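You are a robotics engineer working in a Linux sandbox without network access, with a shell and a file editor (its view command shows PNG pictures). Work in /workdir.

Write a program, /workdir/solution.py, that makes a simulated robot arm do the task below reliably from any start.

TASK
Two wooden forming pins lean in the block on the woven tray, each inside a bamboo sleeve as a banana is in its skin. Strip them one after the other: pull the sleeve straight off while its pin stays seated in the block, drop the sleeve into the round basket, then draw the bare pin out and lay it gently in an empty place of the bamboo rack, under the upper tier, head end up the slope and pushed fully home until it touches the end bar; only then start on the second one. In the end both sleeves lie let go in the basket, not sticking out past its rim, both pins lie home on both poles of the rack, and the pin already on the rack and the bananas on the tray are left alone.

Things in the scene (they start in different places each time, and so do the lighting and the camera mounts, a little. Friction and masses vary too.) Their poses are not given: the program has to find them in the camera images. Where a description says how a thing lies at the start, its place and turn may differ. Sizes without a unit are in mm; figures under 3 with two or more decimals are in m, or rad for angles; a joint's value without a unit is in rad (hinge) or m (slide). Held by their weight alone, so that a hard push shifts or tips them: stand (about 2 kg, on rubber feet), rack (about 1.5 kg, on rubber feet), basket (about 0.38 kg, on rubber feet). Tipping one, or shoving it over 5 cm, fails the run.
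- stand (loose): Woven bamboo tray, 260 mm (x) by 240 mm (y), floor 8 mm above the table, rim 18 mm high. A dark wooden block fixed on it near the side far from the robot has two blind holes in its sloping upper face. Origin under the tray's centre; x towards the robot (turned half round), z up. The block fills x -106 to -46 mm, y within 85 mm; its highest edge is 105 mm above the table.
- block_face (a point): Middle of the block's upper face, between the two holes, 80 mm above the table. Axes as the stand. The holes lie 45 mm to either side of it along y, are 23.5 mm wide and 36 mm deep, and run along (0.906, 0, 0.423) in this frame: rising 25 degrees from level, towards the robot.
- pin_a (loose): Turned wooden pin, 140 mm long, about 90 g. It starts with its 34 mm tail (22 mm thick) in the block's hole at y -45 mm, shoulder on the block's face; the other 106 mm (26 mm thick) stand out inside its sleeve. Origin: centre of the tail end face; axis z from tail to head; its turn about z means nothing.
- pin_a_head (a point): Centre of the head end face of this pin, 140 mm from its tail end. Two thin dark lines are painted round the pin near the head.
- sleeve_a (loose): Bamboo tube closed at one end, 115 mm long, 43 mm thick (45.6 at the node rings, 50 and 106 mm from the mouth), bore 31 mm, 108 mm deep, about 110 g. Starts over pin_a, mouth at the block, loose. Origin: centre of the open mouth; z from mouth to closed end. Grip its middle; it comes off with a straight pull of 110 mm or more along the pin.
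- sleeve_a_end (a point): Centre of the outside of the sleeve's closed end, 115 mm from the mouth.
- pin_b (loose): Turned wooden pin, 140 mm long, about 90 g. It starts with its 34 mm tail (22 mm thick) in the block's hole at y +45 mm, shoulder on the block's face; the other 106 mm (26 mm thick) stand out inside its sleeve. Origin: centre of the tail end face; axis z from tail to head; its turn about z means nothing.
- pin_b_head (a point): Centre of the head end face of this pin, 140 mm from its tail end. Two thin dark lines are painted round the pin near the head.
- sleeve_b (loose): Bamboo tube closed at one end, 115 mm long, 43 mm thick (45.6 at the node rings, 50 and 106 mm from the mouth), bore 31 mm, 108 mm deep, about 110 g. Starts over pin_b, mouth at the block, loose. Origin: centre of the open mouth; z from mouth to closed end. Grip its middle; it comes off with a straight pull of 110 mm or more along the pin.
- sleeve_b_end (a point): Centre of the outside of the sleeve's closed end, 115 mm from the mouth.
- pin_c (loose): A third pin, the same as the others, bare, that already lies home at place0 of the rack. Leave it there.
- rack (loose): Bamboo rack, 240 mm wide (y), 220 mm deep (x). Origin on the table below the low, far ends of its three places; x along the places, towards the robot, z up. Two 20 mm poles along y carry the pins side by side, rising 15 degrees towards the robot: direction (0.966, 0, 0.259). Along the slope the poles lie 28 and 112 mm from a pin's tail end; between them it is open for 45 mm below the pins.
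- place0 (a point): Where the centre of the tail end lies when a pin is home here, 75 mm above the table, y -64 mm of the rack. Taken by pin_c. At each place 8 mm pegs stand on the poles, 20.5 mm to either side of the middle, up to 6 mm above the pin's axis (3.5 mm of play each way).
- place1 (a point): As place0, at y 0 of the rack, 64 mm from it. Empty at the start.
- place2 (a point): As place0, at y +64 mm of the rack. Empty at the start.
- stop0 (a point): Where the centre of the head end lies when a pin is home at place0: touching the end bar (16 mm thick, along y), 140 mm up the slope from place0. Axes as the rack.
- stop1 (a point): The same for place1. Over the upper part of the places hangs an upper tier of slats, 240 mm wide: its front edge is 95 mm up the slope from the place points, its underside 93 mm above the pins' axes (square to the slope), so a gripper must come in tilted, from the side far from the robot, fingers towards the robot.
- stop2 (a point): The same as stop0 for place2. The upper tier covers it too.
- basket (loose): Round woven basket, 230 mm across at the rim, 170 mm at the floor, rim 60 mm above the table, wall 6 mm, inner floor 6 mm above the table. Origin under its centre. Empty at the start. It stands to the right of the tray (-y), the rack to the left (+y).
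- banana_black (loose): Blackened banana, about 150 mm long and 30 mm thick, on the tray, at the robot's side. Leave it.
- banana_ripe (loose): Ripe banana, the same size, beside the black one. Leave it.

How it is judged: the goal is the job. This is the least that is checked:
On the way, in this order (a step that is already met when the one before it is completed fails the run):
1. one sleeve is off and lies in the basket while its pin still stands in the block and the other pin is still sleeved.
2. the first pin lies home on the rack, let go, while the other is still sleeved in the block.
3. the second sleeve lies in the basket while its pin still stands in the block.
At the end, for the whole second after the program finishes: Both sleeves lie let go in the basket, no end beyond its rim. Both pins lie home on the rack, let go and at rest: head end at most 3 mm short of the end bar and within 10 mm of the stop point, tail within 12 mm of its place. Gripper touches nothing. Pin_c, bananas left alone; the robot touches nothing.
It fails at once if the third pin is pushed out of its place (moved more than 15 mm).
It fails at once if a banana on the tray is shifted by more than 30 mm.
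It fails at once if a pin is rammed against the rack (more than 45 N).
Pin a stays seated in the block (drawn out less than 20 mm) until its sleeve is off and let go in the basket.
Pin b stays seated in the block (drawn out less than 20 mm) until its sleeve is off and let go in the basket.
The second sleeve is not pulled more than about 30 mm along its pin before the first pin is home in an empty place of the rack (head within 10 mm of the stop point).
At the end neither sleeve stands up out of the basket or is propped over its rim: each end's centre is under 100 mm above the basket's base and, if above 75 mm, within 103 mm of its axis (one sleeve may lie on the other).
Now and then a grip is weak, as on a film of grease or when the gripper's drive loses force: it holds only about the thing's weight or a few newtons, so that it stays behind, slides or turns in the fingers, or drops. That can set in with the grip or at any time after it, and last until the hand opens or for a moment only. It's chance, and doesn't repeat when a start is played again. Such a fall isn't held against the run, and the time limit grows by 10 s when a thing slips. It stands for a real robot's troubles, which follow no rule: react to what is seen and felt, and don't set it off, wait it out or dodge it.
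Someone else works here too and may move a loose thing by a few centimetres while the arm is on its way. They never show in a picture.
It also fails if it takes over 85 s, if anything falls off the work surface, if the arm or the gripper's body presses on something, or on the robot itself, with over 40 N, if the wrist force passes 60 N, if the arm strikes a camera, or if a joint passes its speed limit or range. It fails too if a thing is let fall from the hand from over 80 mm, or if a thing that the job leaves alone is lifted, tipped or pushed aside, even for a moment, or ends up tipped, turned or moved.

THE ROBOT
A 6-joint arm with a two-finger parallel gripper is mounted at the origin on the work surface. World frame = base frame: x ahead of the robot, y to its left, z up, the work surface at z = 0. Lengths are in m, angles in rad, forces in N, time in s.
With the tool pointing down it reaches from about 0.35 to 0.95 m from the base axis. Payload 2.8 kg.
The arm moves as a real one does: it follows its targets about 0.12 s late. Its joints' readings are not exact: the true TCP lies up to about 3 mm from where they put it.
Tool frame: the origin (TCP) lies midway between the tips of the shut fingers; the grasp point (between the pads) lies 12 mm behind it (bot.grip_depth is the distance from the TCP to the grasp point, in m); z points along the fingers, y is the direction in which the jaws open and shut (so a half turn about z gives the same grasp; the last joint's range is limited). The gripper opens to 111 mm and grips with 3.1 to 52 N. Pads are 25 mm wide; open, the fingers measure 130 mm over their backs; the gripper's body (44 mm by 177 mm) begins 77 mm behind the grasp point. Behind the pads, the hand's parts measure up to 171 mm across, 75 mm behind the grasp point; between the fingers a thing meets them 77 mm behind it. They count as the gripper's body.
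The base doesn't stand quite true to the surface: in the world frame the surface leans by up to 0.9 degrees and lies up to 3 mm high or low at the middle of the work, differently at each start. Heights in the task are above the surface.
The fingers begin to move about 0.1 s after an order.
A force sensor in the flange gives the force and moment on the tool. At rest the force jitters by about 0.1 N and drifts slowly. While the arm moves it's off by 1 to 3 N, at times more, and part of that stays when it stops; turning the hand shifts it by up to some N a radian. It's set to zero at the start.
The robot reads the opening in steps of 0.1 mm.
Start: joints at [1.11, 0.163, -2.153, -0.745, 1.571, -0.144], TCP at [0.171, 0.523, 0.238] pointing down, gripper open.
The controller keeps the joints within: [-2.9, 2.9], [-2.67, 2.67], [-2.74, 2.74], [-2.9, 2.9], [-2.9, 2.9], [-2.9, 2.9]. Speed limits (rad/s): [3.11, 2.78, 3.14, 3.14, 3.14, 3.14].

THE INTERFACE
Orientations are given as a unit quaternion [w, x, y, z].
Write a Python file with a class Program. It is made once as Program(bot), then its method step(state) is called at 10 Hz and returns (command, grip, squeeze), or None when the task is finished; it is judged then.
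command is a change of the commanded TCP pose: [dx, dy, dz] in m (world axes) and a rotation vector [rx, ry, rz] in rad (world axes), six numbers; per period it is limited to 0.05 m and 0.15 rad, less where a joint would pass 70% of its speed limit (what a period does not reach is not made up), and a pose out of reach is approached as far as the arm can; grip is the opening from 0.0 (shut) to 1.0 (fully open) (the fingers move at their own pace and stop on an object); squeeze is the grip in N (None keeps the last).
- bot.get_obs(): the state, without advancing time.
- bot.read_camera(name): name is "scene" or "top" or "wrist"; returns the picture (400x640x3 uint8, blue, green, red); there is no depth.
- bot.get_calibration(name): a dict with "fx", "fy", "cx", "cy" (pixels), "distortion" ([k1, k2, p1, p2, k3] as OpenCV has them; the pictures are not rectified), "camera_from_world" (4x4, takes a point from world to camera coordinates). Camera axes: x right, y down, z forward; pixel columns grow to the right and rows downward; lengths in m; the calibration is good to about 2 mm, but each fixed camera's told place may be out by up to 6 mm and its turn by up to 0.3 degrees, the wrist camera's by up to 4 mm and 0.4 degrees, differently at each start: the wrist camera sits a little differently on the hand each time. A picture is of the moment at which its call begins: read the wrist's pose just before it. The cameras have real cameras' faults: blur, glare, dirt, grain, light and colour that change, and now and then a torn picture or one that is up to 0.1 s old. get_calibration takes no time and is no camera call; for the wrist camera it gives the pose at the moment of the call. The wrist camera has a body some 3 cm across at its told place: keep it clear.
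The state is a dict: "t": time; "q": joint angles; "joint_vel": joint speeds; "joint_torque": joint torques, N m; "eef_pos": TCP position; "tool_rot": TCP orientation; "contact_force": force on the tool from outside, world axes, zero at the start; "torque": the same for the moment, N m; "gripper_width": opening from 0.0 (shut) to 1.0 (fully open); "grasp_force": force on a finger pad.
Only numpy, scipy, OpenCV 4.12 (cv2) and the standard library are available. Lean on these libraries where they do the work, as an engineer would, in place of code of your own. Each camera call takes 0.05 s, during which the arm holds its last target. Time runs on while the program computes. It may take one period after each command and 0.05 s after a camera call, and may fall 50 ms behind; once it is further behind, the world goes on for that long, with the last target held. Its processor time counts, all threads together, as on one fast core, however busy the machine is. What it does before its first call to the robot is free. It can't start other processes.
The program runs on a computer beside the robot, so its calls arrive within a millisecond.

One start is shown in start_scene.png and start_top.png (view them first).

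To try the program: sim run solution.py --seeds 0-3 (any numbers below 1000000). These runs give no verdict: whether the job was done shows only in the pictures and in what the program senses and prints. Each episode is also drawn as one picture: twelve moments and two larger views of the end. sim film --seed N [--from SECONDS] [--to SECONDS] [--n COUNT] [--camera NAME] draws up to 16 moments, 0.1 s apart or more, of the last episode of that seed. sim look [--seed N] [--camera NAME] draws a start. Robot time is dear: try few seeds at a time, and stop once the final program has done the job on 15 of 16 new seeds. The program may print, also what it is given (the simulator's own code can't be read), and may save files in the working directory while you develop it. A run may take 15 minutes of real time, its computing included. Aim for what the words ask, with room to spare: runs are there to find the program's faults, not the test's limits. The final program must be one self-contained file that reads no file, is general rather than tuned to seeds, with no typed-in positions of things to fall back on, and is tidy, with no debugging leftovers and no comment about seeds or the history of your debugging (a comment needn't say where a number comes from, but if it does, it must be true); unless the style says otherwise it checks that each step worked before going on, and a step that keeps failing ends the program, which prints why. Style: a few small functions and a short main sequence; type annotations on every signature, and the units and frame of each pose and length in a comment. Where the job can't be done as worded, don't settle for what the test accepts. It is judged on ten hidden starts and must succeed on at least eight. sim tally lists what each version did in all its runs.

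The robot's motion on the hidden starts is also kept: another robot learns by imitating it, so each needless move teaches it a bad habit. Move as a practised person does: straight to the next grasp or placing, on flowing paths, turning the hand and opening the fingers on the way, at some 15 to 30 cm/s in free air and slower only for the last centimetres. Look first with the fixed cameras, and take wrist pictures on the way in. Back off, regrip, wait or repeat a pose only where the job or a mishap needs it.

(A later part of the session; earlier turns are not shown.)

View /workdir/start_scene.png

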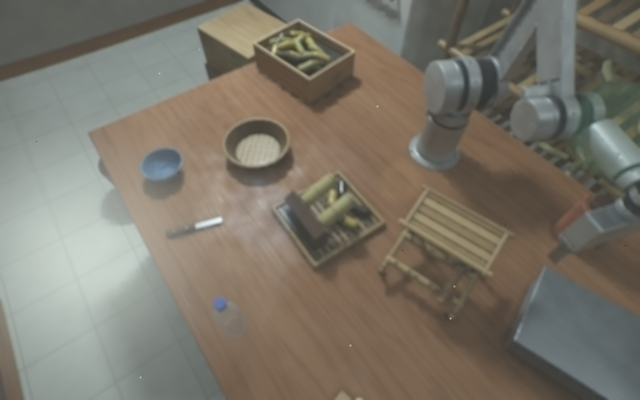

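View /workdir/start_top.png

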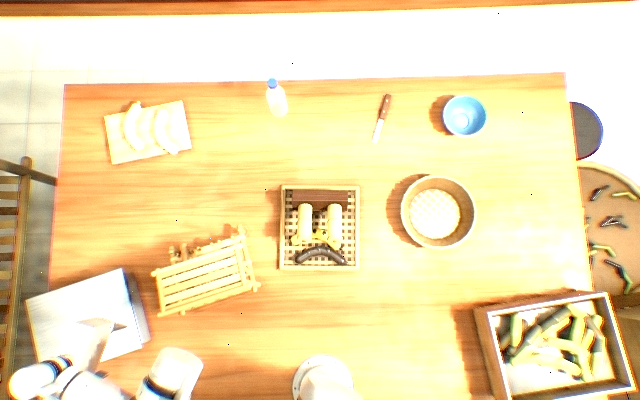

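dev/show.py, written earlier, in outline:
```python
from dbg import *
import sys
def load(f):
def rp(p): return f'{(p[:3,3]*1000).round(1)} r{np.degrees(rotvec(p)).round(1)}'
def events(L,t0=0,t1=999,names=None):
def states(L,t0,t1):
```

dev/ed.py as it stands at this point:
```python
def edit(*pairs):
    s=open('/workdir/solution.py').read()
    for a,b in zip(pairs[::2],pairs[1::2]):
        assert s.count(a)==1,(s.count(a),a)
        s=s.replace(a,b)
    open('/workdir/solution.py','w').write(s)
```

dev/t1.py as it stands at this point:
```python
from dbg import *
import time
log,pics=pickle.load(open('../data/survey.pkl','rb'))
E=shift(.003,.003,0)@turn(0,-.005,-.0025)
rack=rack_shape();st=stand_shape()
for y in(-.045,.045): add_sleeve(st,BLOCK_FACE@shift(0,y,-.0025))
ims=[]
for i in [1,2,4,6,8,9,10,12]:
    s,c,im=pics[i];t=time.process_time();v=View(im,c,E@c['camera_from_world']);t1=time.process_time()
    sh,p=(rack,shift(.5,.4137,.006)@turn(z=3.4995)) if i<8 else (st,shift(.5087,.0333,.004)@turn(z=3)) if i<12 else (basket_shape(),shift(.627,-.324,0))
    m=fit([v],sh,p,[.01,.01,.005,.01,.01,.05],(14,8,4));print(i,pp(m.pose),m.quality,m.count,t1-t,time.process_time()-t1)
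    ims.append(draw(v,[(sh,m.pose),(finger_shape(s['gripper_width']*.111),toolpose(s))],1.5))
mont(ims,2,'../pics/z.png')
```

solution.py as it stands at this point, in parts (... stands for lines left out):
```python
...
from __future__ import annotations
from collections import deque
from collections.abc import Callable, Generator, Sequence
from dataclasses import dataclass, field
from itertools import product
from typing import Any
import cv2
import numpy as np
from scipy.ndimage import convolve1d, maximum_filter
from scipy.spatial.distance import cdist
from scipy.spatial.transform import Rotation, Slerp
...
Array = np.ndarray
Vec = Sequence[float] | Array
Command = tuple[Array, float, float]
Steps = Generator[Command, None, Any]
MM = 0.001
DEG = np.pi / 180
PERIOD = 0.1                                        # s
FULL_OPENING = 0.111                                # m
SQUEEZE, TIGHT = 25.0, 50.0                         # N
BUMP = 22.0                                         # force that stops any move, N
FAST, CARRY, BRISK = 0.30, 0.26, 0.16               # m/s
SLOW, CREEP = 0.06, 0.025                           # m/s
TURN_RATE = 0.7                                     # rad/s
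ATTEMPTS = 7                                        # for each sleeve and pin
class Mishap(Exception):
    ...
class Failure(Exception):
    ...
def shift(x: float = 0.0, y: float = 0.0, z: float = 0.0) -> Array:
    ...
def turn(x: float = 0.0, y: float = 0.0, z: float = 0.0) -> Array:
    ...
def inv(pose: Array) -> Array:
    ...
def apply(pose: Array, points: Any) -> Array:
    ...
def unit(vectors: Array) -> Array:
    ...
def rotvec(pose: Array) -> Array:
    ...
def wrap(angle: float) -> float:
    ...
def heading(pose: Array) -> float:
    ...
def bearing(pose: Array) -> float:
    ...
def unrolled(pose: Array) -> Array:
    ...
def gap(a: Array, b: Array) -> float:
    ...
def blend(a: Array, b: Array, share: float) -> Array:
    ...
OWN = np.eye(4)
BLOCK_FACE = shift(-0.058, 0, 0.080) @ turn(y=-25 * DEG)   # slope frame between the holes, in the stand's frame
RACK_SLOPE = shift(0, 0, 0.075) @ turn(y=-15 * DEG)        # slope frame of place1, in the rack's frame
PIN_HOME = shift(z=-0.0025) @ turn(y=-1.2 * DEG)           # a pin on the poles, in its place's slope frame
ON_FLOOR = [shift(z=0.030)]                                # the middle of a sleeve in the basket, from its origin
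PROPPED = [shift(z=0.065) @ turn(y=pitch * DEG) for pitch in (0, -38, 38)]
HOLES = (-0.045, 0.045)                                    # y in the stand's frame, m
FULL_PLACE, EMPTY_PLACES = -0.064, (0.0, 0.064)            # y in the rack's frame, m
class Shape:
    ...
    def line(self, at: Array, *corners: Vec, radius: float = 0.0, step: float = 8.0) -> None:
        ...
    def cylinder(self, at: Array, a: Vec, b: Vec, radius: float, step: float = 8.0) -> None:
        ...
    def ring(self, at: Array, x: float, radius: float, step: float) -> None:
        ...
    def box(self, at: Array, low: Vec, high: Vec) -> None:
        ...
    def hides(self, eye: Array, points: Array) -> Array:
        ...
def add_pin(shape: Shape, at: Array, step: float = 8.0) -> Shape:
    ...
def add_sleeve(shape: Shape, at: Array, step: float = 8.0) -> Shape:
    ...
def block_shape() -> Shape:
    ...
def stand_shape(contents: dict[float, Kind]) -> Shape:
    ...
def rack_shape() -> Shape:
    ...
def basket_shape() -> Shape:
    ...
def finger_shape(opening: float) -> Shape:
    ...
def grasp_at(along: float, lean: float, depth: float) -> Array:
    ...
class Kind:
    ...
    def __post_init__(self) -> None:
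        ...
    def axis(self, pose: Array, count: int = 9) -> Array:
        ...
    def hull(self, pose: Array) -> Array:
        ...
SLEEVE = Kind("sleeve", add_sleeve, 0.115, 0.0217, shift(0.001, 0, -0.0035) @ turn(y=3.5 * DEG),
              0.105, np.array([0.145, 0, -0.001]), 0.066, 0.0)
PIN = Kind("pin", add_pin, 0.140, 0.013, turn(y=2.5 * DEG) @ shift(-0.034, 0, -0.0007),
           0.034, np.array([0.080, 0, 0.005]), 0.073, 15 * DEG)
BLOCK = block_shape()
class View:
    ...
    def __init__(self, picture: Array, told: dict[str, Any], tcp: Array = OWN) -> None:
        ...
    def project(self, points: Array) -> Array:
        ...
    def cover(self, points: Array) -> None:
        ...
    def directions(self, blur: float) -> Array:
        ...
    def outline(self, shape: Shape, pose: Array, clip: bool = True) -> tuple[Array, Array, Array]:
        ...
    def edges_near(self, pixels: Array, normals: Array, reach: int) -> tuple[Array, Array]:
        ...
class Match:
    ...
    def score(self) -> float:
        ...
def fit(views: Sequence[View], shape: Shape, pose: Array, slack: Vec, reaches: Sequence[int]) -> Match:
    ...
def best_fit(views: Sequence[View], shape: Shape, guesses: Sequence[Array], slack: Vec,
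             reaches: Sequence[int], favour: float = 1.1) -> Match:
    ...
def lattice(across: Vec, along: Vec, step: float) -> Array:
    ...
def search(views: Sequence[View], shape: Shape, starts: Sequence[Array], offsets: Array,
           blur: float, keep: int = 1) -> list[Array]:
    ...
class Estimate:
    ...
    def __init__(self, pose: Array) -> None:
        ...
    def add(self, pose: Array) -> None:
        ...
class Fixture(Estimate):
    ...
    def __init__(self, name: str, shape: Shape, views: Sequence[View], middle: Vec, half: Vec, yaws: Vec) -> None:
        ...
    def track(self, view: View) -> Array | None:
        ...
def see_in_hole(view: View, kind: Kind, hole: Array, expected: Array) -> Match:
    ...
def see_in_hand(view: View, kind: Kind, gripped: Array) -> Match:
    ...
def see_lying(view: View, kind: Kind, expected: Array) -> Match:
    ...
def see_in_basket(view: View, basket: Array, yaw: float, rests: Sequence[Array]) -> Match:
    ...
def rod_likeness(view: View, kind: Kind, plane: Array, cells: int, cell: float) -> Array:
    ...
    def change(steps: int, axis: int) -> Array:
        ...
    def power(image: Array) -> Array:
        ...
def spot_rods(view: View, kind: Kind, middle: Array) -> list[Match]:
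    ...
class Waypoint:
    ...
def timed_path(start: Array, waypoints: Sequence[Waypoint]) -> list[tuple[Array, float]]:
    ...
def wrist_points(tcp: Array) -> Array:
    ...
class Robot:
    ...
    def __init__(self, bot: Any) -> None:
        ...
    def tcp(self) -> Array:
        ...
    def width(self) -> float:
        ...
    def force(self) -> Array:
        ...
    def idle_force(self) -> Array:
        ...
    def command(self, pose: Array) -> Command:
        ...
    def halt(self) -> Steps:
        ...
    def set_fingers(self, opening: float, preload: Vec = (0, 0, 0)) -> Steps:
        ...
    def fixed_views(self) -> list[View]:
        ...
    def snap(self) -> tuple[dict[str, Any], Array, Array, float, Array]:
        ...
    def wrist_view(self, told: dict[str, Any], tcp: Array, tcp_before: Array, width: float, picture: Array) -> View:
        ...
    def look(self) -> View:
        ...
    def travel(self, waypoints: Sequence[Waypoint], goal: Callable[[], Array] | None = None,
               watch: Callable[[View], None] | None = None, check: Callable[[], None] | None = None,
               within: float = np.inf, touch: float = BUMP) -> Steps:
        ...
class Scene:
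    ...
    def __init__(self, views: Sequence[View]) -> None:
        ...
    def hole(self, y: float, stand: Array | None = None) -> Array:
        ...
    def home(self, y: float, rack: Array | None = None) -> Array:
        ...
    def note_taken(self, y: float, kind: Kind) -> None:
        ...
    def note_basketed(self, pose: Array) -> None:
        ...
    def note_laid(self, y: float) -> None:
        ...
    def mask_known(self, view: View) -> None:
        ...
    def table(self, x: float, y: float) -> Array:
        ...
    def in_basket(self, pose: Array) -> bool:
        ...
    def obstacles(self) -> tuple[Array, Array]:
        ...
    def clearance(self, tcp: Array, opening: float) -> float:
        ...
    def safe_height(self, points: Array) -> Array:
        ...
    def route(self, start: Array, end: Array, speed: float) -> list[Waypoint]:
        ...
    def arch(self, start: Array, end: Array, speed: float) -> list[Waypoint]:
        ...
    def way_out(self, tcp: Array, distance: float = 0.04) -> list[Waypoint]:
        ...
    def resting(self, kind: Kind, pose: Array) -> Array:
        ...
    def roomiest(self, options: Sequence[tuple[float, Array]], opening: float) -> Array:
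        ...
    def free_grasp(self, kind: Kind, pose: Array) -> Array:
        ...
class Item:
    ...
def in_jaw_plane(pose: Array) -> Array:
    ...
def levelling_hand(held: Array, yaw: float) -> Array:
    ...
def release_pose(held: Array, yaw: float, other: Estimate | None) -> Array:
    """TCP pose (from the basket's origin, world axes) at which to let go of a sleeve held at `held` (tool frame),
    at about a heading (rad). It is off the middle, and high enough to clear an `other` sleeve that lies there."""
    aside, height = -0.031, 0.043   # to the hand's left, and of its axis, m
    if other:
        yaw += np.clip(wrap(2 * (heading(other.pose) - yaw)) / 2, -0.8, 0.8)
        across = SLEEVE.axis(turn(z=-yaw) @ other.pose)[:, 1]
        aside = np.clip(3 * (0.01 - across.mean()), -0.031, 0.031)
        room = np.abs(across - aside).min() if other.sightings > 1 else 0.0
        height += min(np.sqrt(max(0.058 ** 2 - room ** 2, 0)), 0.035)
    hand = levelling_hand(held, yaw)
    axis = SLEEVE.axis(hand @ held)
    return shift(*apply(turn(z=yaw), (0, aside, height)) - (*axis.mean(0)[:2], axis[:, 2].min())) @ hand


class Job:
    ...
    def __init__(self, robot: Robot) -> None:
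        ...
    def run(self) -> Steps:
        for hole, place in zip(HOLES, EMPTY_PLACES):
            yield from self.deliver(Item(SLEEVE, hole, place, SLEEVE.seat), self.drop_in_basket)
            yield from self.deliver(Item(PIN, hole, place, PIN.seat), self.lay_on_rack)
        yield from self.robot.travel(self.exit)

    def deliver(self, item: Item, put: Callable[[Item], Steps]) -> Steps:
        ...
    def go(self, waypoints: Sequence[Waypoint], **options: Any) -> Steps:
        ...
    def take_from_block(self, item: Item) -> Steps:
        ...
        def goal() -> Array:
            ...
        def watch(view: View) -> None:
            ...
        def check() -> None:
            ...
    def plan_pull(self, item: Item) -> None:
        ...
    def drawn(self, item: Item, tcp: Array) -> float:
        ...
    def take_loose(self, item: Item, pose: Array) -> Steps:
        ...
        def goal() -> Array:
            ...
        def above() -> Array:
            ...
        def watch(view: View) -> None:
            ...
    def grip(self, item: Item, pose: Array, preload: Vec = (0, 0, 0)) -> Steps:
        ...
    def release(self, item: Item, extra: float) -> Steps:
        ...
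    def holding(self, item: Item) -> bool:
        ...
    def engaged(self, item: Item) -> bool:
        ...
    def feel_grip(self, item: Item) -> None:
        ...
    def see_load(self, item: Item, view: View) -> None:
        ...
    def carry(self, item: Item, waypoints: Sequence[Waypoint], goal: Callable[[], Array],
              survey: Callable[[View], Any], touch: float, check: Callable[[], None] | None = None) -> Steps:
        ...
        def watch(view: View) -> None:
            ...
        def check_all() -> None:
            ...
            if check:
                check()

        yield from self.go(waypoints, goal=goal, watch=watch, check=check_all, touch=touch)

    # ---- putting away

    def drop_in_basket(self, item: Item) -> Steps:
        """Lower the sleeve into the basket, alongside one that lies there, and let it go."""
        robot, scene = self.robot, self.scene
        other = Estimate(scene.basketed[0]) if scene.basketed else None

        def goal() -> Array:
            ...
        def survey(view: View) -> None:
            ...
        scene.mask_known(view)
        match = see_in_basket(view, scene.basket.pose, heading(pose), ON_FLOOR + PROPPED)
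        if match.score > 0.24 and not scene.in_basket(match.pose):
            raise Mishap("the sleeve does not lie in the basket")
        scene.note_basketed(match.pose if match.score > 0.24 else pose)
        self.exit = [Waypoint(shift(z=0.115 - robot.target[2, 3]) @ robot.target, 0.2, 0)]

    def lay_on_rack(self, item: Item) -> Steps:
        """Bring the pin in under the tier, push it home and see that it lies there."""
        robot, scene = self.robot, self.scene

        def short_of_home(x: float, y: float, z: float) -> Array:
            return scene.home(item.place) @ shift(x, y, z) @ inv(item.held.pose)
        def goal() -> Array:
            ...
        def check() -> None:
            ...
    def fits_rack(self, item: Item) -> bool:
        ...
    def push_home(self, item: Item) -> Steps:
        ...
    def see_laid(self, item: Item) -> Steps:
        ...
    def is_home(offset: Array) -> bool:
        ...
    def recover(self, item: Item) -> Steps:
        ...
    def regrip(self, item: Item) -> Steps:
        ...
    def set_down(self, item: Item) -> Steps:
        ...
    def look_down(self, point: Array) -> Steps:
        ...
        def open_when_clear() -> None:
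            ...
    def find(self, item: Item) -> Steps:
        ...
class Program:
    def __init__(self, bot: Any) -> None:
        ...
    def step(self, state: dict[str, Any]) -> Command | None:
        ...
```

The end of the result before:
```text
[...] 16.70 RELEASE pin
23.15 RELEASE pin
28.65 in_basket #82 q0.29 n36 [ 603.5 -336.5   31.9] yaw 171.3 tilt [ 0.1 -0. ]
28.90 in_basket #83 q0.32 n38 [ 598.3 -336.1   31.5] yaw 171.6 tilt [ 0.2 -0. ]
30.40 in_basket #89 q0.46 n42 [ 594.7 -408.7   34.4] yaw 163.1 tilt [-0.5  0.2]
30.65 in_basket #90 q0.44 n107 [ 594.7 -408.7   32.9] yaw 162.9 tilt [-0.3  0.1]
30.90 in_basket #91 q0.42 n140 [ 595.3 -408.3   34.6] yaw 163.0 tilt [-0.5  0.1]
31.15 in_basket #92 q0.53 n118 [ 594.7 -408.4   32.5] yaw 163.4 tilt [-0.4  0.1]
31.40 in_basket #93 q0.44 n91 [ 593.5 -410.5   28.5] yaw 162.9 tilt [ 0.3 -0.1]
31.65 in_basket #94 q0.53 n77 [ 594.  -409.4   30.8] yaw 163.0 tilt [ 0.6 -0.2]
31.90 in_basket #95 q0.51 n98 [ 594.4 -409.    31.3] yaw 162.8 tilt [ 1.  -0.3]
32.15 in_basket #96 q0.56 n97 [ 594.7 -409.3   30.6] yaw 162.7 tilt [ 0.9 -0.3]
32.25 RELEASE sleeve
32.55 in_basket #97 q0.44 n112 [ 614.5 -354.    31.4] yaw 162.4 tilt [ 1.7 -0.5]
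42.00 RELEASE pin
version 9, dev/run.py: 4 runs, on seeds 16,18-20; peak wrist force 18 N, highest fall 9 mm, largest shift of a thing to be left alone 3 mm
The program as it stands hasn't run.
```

```bash
cd /workdir/dev && cat > t13.py <<'E'
from show import *
L=load(sys.argv[1]);st=L['st'];T=np.array([s['t'] for s in st]);P=np.array([s['eef_pos'] for s in st]);F=np.array([s['contact_force'] for s in st]);W=np.array([s['gripper_width'] for s in st])
v=np.linalg.norm(np.diff(P,axis=0),axis=1)/np.diff(T)
im=np.full((1000,1500,3),255,np.uint8)
def pl(x,y,c): cv2.polylines(im,[np.int32(np.c_[x,y])],False,c,1,cv2.LINE_AA)
for y in(0,.1,.2,.3): pl([0,1500],[350-y*1000]*2,(200,200,200))
k=1500/T[-1];pl(T[1:]*k,350-v*1000,(0,0,0));pl(T*k,350-W*100,(0,150,0));pl(T*k,350-np.linalg.norm(F,axis=1)*10,(0,0,255))
for t in range(0,int(T[-1]),5): cv2.putText(im,str(t),(int(t*k),370),0,.5,(0,0,0))
h=len(T)//2
for sl,c in((slice(0,h+1),(255,0,0)),(slice(h,None),(0,0,255))):
    pl(750-P[sl,1]*1300,1050-(P[sl,0]-.15)*800-150,c);pl(750-P[sl,1]*1300,990-P[sl,2]*800,c)
cv2.imwrite('../pics/z.png',im)
E
python3 t13.py 19005_6195; python3 - <<'E'
from show import *
L=load('19005_6207');F=np.array([s['contact_force'] for s in L['st']]);i=np.argmax(np.linalg.norm(F,axis=1));t=L['st'][i]['t'];states(L,t-1,t+.8);events(L,t-2,t+1)
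E
```

View /workdir/pics/z.png

```text
22.00 [488.8 221.3  94.1] [-4.  -2.5 -6. ] F [ 5.4 -1.5 -3.1] w25.5 g25.0 cpu9
22.15 [486.8 220.1  92.1] [-2.5 -1.5 -4.9] F [ 5.6 -0.2 -3. ] w25.5 g25.0 cpu82
22.25 [486.2 219.7  91.3] [-2.1 -1.1 -4.3] F [ 5.7  0.2 -3.5] w25.5 g25.0 cpu0
22.35 [485.6 219.3  90.5] [-3.5 -1.7 -4.2] F [ 5.6  0.  -4. ] w25.5 g25.0 cpu1
22.45 [485.  219.   89.4] [-4.9 -2.3 -3.6] F [ 6.2 -0.4 -3.8] w25.5 g25.0 cpu1
22.55 [482.7 218.2  87.5] [-4.  -2.1 -2.6] F [ 6.3  0.1 -2.7] w25.5 g25.0 cpu0
22.65 [480.  217.2  85.5] [-2.6 -1.8 -1.3] F [ 6.3  0.2 -3.7] w25.5 g25.0 cpu1
22.75 [478.1 216.6  84. ] [-2.2 -1.8 -0.6] F [ 5.9 -0.4 -3.3] w25.5 g25.0 cpu0
22.85 [477.8 216.5  83.2] [-2.7 -2.   1.1] F [ 7.7  0.5 10.5] w25.5 g25.0 cpu2
22.95 [477.8 216.4  83.1] [-3.6 -2.3  2.3] F [11.5  2.6 11.4] w25.5 g25.0 cpu0
23.05 [477.  216.2  83.5] [-3.7 -2.5  2.8] F [12.9  2.4  3. ] w25.5 g25.0 cpu0
23.15 [475.5 215.7  83.8] [-2.1 -2.   2.5] F [11.7  1.6 -5.7] w25.5 g25.0 cpu0
23.25 [474.3 215.3  84.2] [-0.9 -1.6  2.2] F [10.8  0.8 -7.5] w25.5 g25.0 cpu1
23.35 [474.  215.2  84.9] [-0.6 -1.5  1.5] F [ 5.9 -0.5 -3.1] w33.1 g0.0 cpu0
23.45 [474.3 215.2  85.8] [ 0.1 -1.   2.5] F [ 6.  -0.2 -3.2] w40.8 g0.0 cpu73
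23.60 [473.3 214.8  86.5] [3.8 0.6 6.6] F [ 5.9 -0.5 -3.1] w41.9 g0.0 cpu0
23.70 [471.3 214.2  86.9] [11.8  4.  14.8] F [ 5.2  0.4 -4.1] w42.1 g0.0 cpu2
21.15 in_hand #64 q0.43 n63 [0.4 0.4 5.1] r[-0.   0.1 -0. ]
21.15 rack #64 q0.47 n228 [543.2 247.   -2.3] yaw 204.0 tilt [-0.1  0.4]
21.40 in_hand #65 q0.42 n62 [0.8 0.5 5.3] r[-0.   0.4 -0. ]
21.40 rack #65 q0.46 n236 [547.2 245.5   0.1] yaw 203.8 tilt [-0.2  0.5]
21.65 in_hand #66 q0.44 n62 [0.6 0.4 5.6] r[-0.   0.3 -0. ]
21.65 rack #66 q0.49 n245 [547.2 245.5  -0.2] yaw 203.9 tilt [-0.1  0.6]
21.90 in_hand #67 q0.46 n62 [1.1 0.4 5.3] r[-0.   0.7 -0. ]
21.90 rack #67 q0.47 n236 [547.2 245.6  -0.2] yaw 203.9 tilt [-0.1  0.6]
22.15 in_hand #68 q0.44 n62 [0.7 0.4 5.2] r[-0.   0.4 -0. ]
22.15 rack #68 q0.47 n227 [547.3 245.6  -0.3] yaw 203.9 tilt [-0.1  0.6]
22.35 PUSH_HOME pin
23.15 RELEASE pin
23.45 rack #69 q0.43 n224 [545.  244.6  -0.3] yaw 203.9 tilt [-0.2  0.5]
23.45 laid #69 q0.44 n98 [ 0.  -0.5 -0.5] r[-0.  -0.3 -0.3]
23.45 TAKE_FROM_BLOCK sleeve
```

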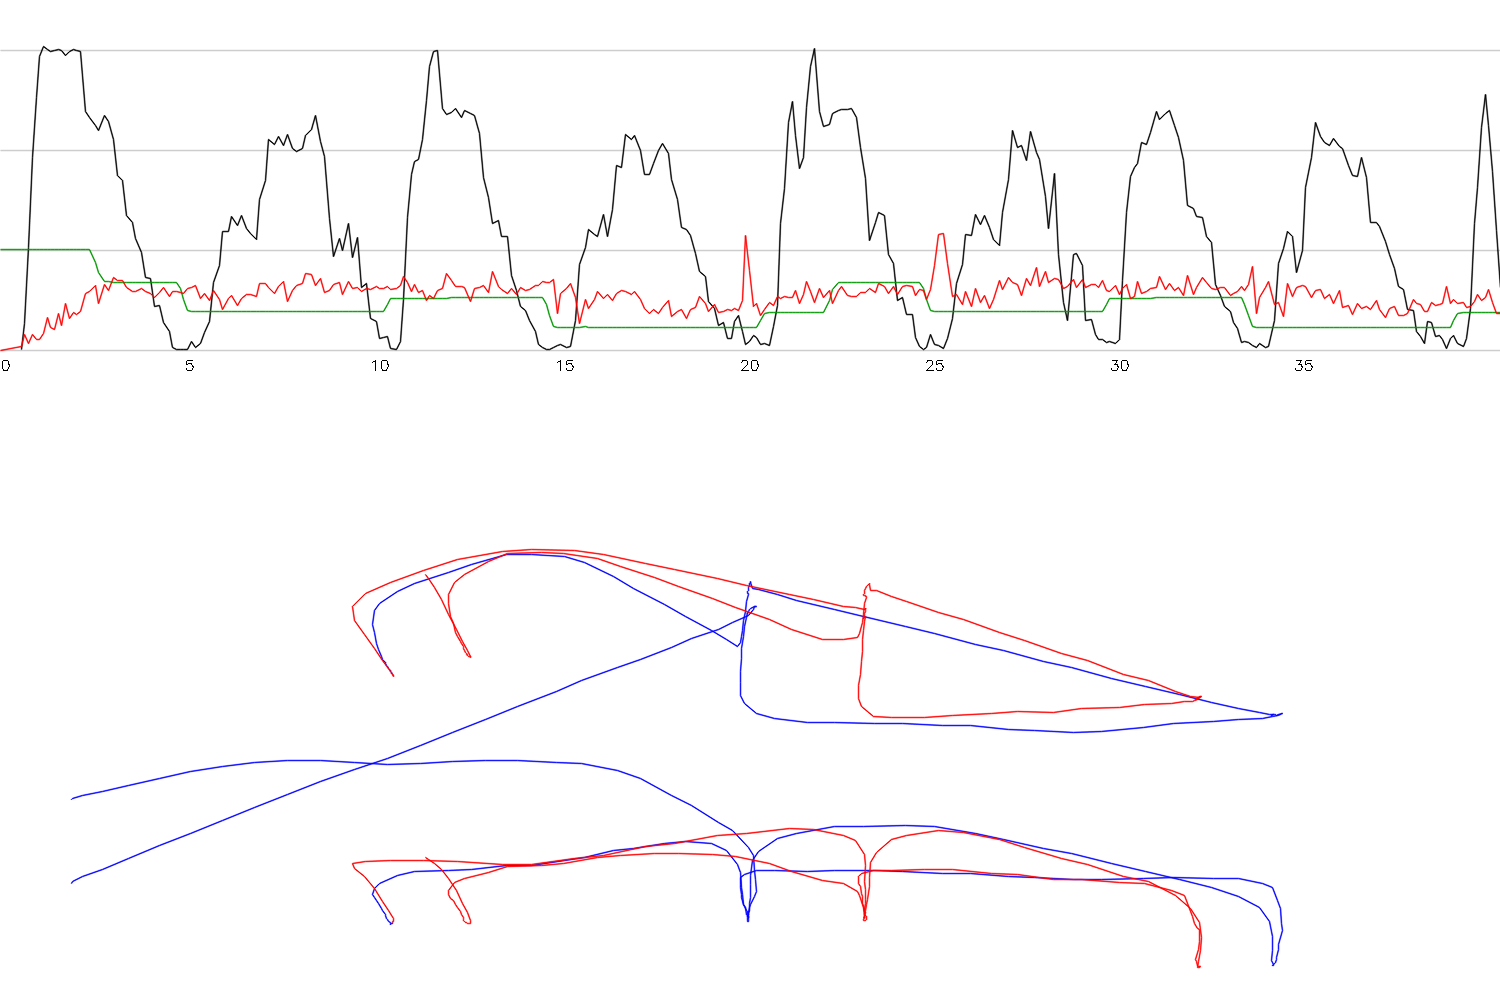

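```bash
cd /workdir/dev && cat > e24.py <<'E'
from ed import edit
edit('''        across = SLEEVE.axis(turn(z=-yaw) @ other.pose)[:, 1]
        aside = np.clip(3 * (0.01 - across.mean()), -0.031, 0.031)
        room = np.abs(across - aside).min() if other.sightings > 1 else 0.0
''','''        across = np.array([SLEEVE.axis(turn(z=-yaw) @ pose)[:, 1] for pose in (other.pose, *other.latest)])
        aside = np.clip(3 * (0.01 - across[0].mean()), -0.031, 0.031)
        room = np.abs(across - aside).min() if other.sightings else 0.0
''')
E
python3 e24.py; cat > grease.py <<'E'

import random as _rd
_rd.seed(_os.urandom(8))
_plan={k:_rd.choice(ONSETS[k%2]) for k in ITEMS}
_g={'on':False,'gone':0,'log':[]}
def _fake(st):
    if _g['on']: st=dict(st,grasp_force=25.,gripper_width=_g['w']/.111)
    return st
_Bot.get_obs=lambda s:_fake(s.b.get_obs())
_P2=Program
class Program(_P2):
    def step(s,st):
        if _g['on']:
            _g['log'].append(round(st['grasp_force'],1));_g['gone']=_g['gone']+1 if st['grasp_force']<.02 else 0
            if _g['gone']>=GONE or s.robot.opening>0: _g['on']=False;print(f"grease ends {st['t']:.1f}",_g['log'][:40])
        _g['true']=st['grasp_force']
        return super().step(_fake(st))
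def _inject(s,st,r):
    job,item,name,t0=_job[0]
    k=2*(item.hole>0)+(item.kind is PIN)
    if name in('drop_in_basket','lay_on_rack') and k in _plan and st['t']-t0>=_plan[k]:
        print(f"GREASE {item.kind.name} at {st['t']:.1f} (+{_plan.pop(k):.1f})");_g.update(on=True,gone=0,log=[],w=st['gripper_width']*.111,o=st['gripper_width']*.111+.0001,true=25)
    if _g['on']:
        f=_g['true'];_g['o']+=.00012 if f>8 else .00004 if f>HOLD*1.5 else -.00004 if f<HOLD*.6 else 0
        return r[0],_g['o']/.111,r[2]
    return r
E
cd ..; (cat solution.py dev/wrap.py; echo "ONSETS=[[0,0,1.2],[0,0,1.0]];ITEMS=[0,1];HOLD=0.6;GONE=5"; cat dev/grease.py) > dev/runi.py; sim run dev/runi.py --seeds 21-24
```

```text
seed 21: ran (65.72 s, 13.87 s of it while the program computed)
  peaks (forces smoothed over 0.04 s; joint_speed as a share of its limit): {'wrist_N': 5.13, 'joint_speed': 0.32}
  printed:
    log 19350_4960
    GREASE sleeve at 6.5 (+1.2)
    grease ends 8.4 [25.0, 25.0, 25.0, 19.3, 3.5, 2.0, 1.5, 1.1, 0.8, 0.1, 0.0, 0.0, 0.0, 0.0, 0.0]
    8.7 s: the sleeve has shifted in the fingers
    14.2 s: the sleeve is not where it seemed to be
    21.2 s: the sleeve is not where it seemed to be
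    28.4 s: the sleeve is not where it seemed to be
    35.3 s: the sleeve is not where it seemed to be
    49.7 s: the sleeve is not where it seemed to be
    Stopped: the lost sleeve is not to be found
    late [(0.0, 0.57), (10.4, 1.26), (17.5, 1.09), (24.5, 1.32), (31.7, 1.12), (38.5, 1.35), (41.0, 1.21), (43.4, 1.08), (46.2, 1.22), (52.7, 1.22), (55.0, 1.33), (57.6, 1.17), (60.5, 1.31)]
    t 63.5 weak [8.4, 8.5] laid []
seed 22: ran (69.54 s, 11.44 s of it while the program computed)
  peaks (forces smoothed over 0.04 s; joint_speed as a share of its limit): {'wrist_N': 6.27, 'joint_speed': 0.43}
  printed:
    log 19350_4962
    GREASE sleeve at 5.2 (+0.0)
    grease ends 10.4 [25.0, 25.0, 25.0, 19.5, 3.5, 2.0, 1.5, 1.1, 0.8, 0.5, 0.5, 0.5, 0.5, 0.5, 0.5, 0.5, 0.5, 0.5, 0.5, 0.5, 0.5, 0.5, 0.5, 0.5, 0.5, 0.5, 0.5, 0.5, 0.5, 0.5, 0.5, 0.5, 0.5, 0.5, 0.5, 0.5, 0.5, 0.5, 0.5, 0.5]
    GREASE pin at 16.5 (+1.0)
    grease ends 17.7 [25.0, 25.0, 5.5, 1.2, 0.1, 0.0, 0.0, 0.0, 0.0, 0.0]
    17.9 s: the pin has shifted in the fingers
    27.4 s: the fingers missed the pin
    38.2 s: the pin is not where it seemed to be
    44.3 s: the pin is not where it seemed to be
    52.8 s: the pin is not where it seemed to be
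    Stopped: the lost pin is not to be found
    late [(0.0, 0.68), (20.2, 1.22), (24.4, 0.2), (31.1, 1.04), (33.1, 1.28), (42.0, 1.34), (46.3, 1.05), (48.3, 1.04), (56.7, 0.88), (58.5, 1.26), (61.5, 1.28), (64.5, 1.25)]
    t 67.1 weak [17.7, 17.9] laid []
seed 23: ran (50.78 s, 0.47 s of it while the program computed)
  peaks (forces smoothed over 0.04 s; joint_speed as a share of its limit): {'wrist_N': 11.78, 'joint_speed': 0.42}; upsets: ['basket was moved 27 mm at 8.0 s']
  printed:
    log 19350_4967
    GREASE sleeve at 5.2 (+0.0)
    grease ends 10.6 [25.0, 25.0, 25.0, 19.5, 3.5, 2.0, 1.5, 1.2, 0.8, 0.5, 0.5, 0.5, 0.5, 0.5, 0.5, 0.5, 0.5, 0.5, 0.5, 0.5, 0.5, 0.5, 0.5, 0.5, 0.5, 0.5, 0.5, 0.5, 0.5, 0.5, 0.5, 0.5, 0.5, 0.5, 0.5, 0.5, 0.5, 0.5, 0.5, 0.5]
    GREASE pin at 15.1 (+0.0)
    grease ends 16.5 [25.0, 25.0, 5.3, 0.7, 0.0, 0.0, 0.0, 0.0, 0.0, 0.0, 0.0]
    16.8 s: the pin slipped out of the fingers
    23.4 s: the grip on the pin faltered
    late [(0.0, 0.66), (19.2, 0.2), (23.9, 0.3), (28.8, 0.22), (38.4, 0.2)]
    t 49.5 weak [16.5, 16.6, 23.3] laid [[-0.2, 0.4, -0.4], [-0.0, -0.8, 0.1]]
seed 24: ran (40.54 s, 5.89 s of it while the program computed)
  peaks (forces smoothed over 0.04 s; joint_speed as a share of its limit): {'wrist_N': 7.99, 'joint_speed': 0.45}; upsets: ['basket was moved 35 mm at 10.8 s']
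  printed:
    log 19350_4965
    GREASE sleeve at 5.3 (+0.0)
    grease ends 7.2 [25.0, 25.0, 25.0, 19.6, 3.8, 2.3, 1.7, 1.3, 0.8, 0.5, 0.0, 0.0, 0.0, 0.0, 0.0]
    7.5 s: the sleeve slipped out of the fingers
    GREASE pin at 32.7 (+0.0)
    grease ends 34.1 [24.9, 25.0, 3.1, 0.4, 0.6, 0.5, 0.0, 0.0, 0.0, 0.0, 0.0]
    34.3 s: the pin has shifted in the fingers
    Stopped: there is no room to grip the pin where it has fallen
    late [(0.0, 0.51), (9.4, 0.94), (11.4, 1.46), (14.3, 1.27), (17.4, 1.55), (20.6, 0.2), (36.7, 1.27)]
    t 39.2 weak [7.2, 7.3, 34.1, 34.2] laid []
seed 21 drawn, picture: /workdir/pics/film_42_21.png
seed 22 drawn, picture: /workdir/pics/film_42_22.png
seed 23 drawn, picture: /workdir/pics/film_42_23.png
seed 24 drawn, picture: /workdir/pics/film_42_24.png
4 run
```

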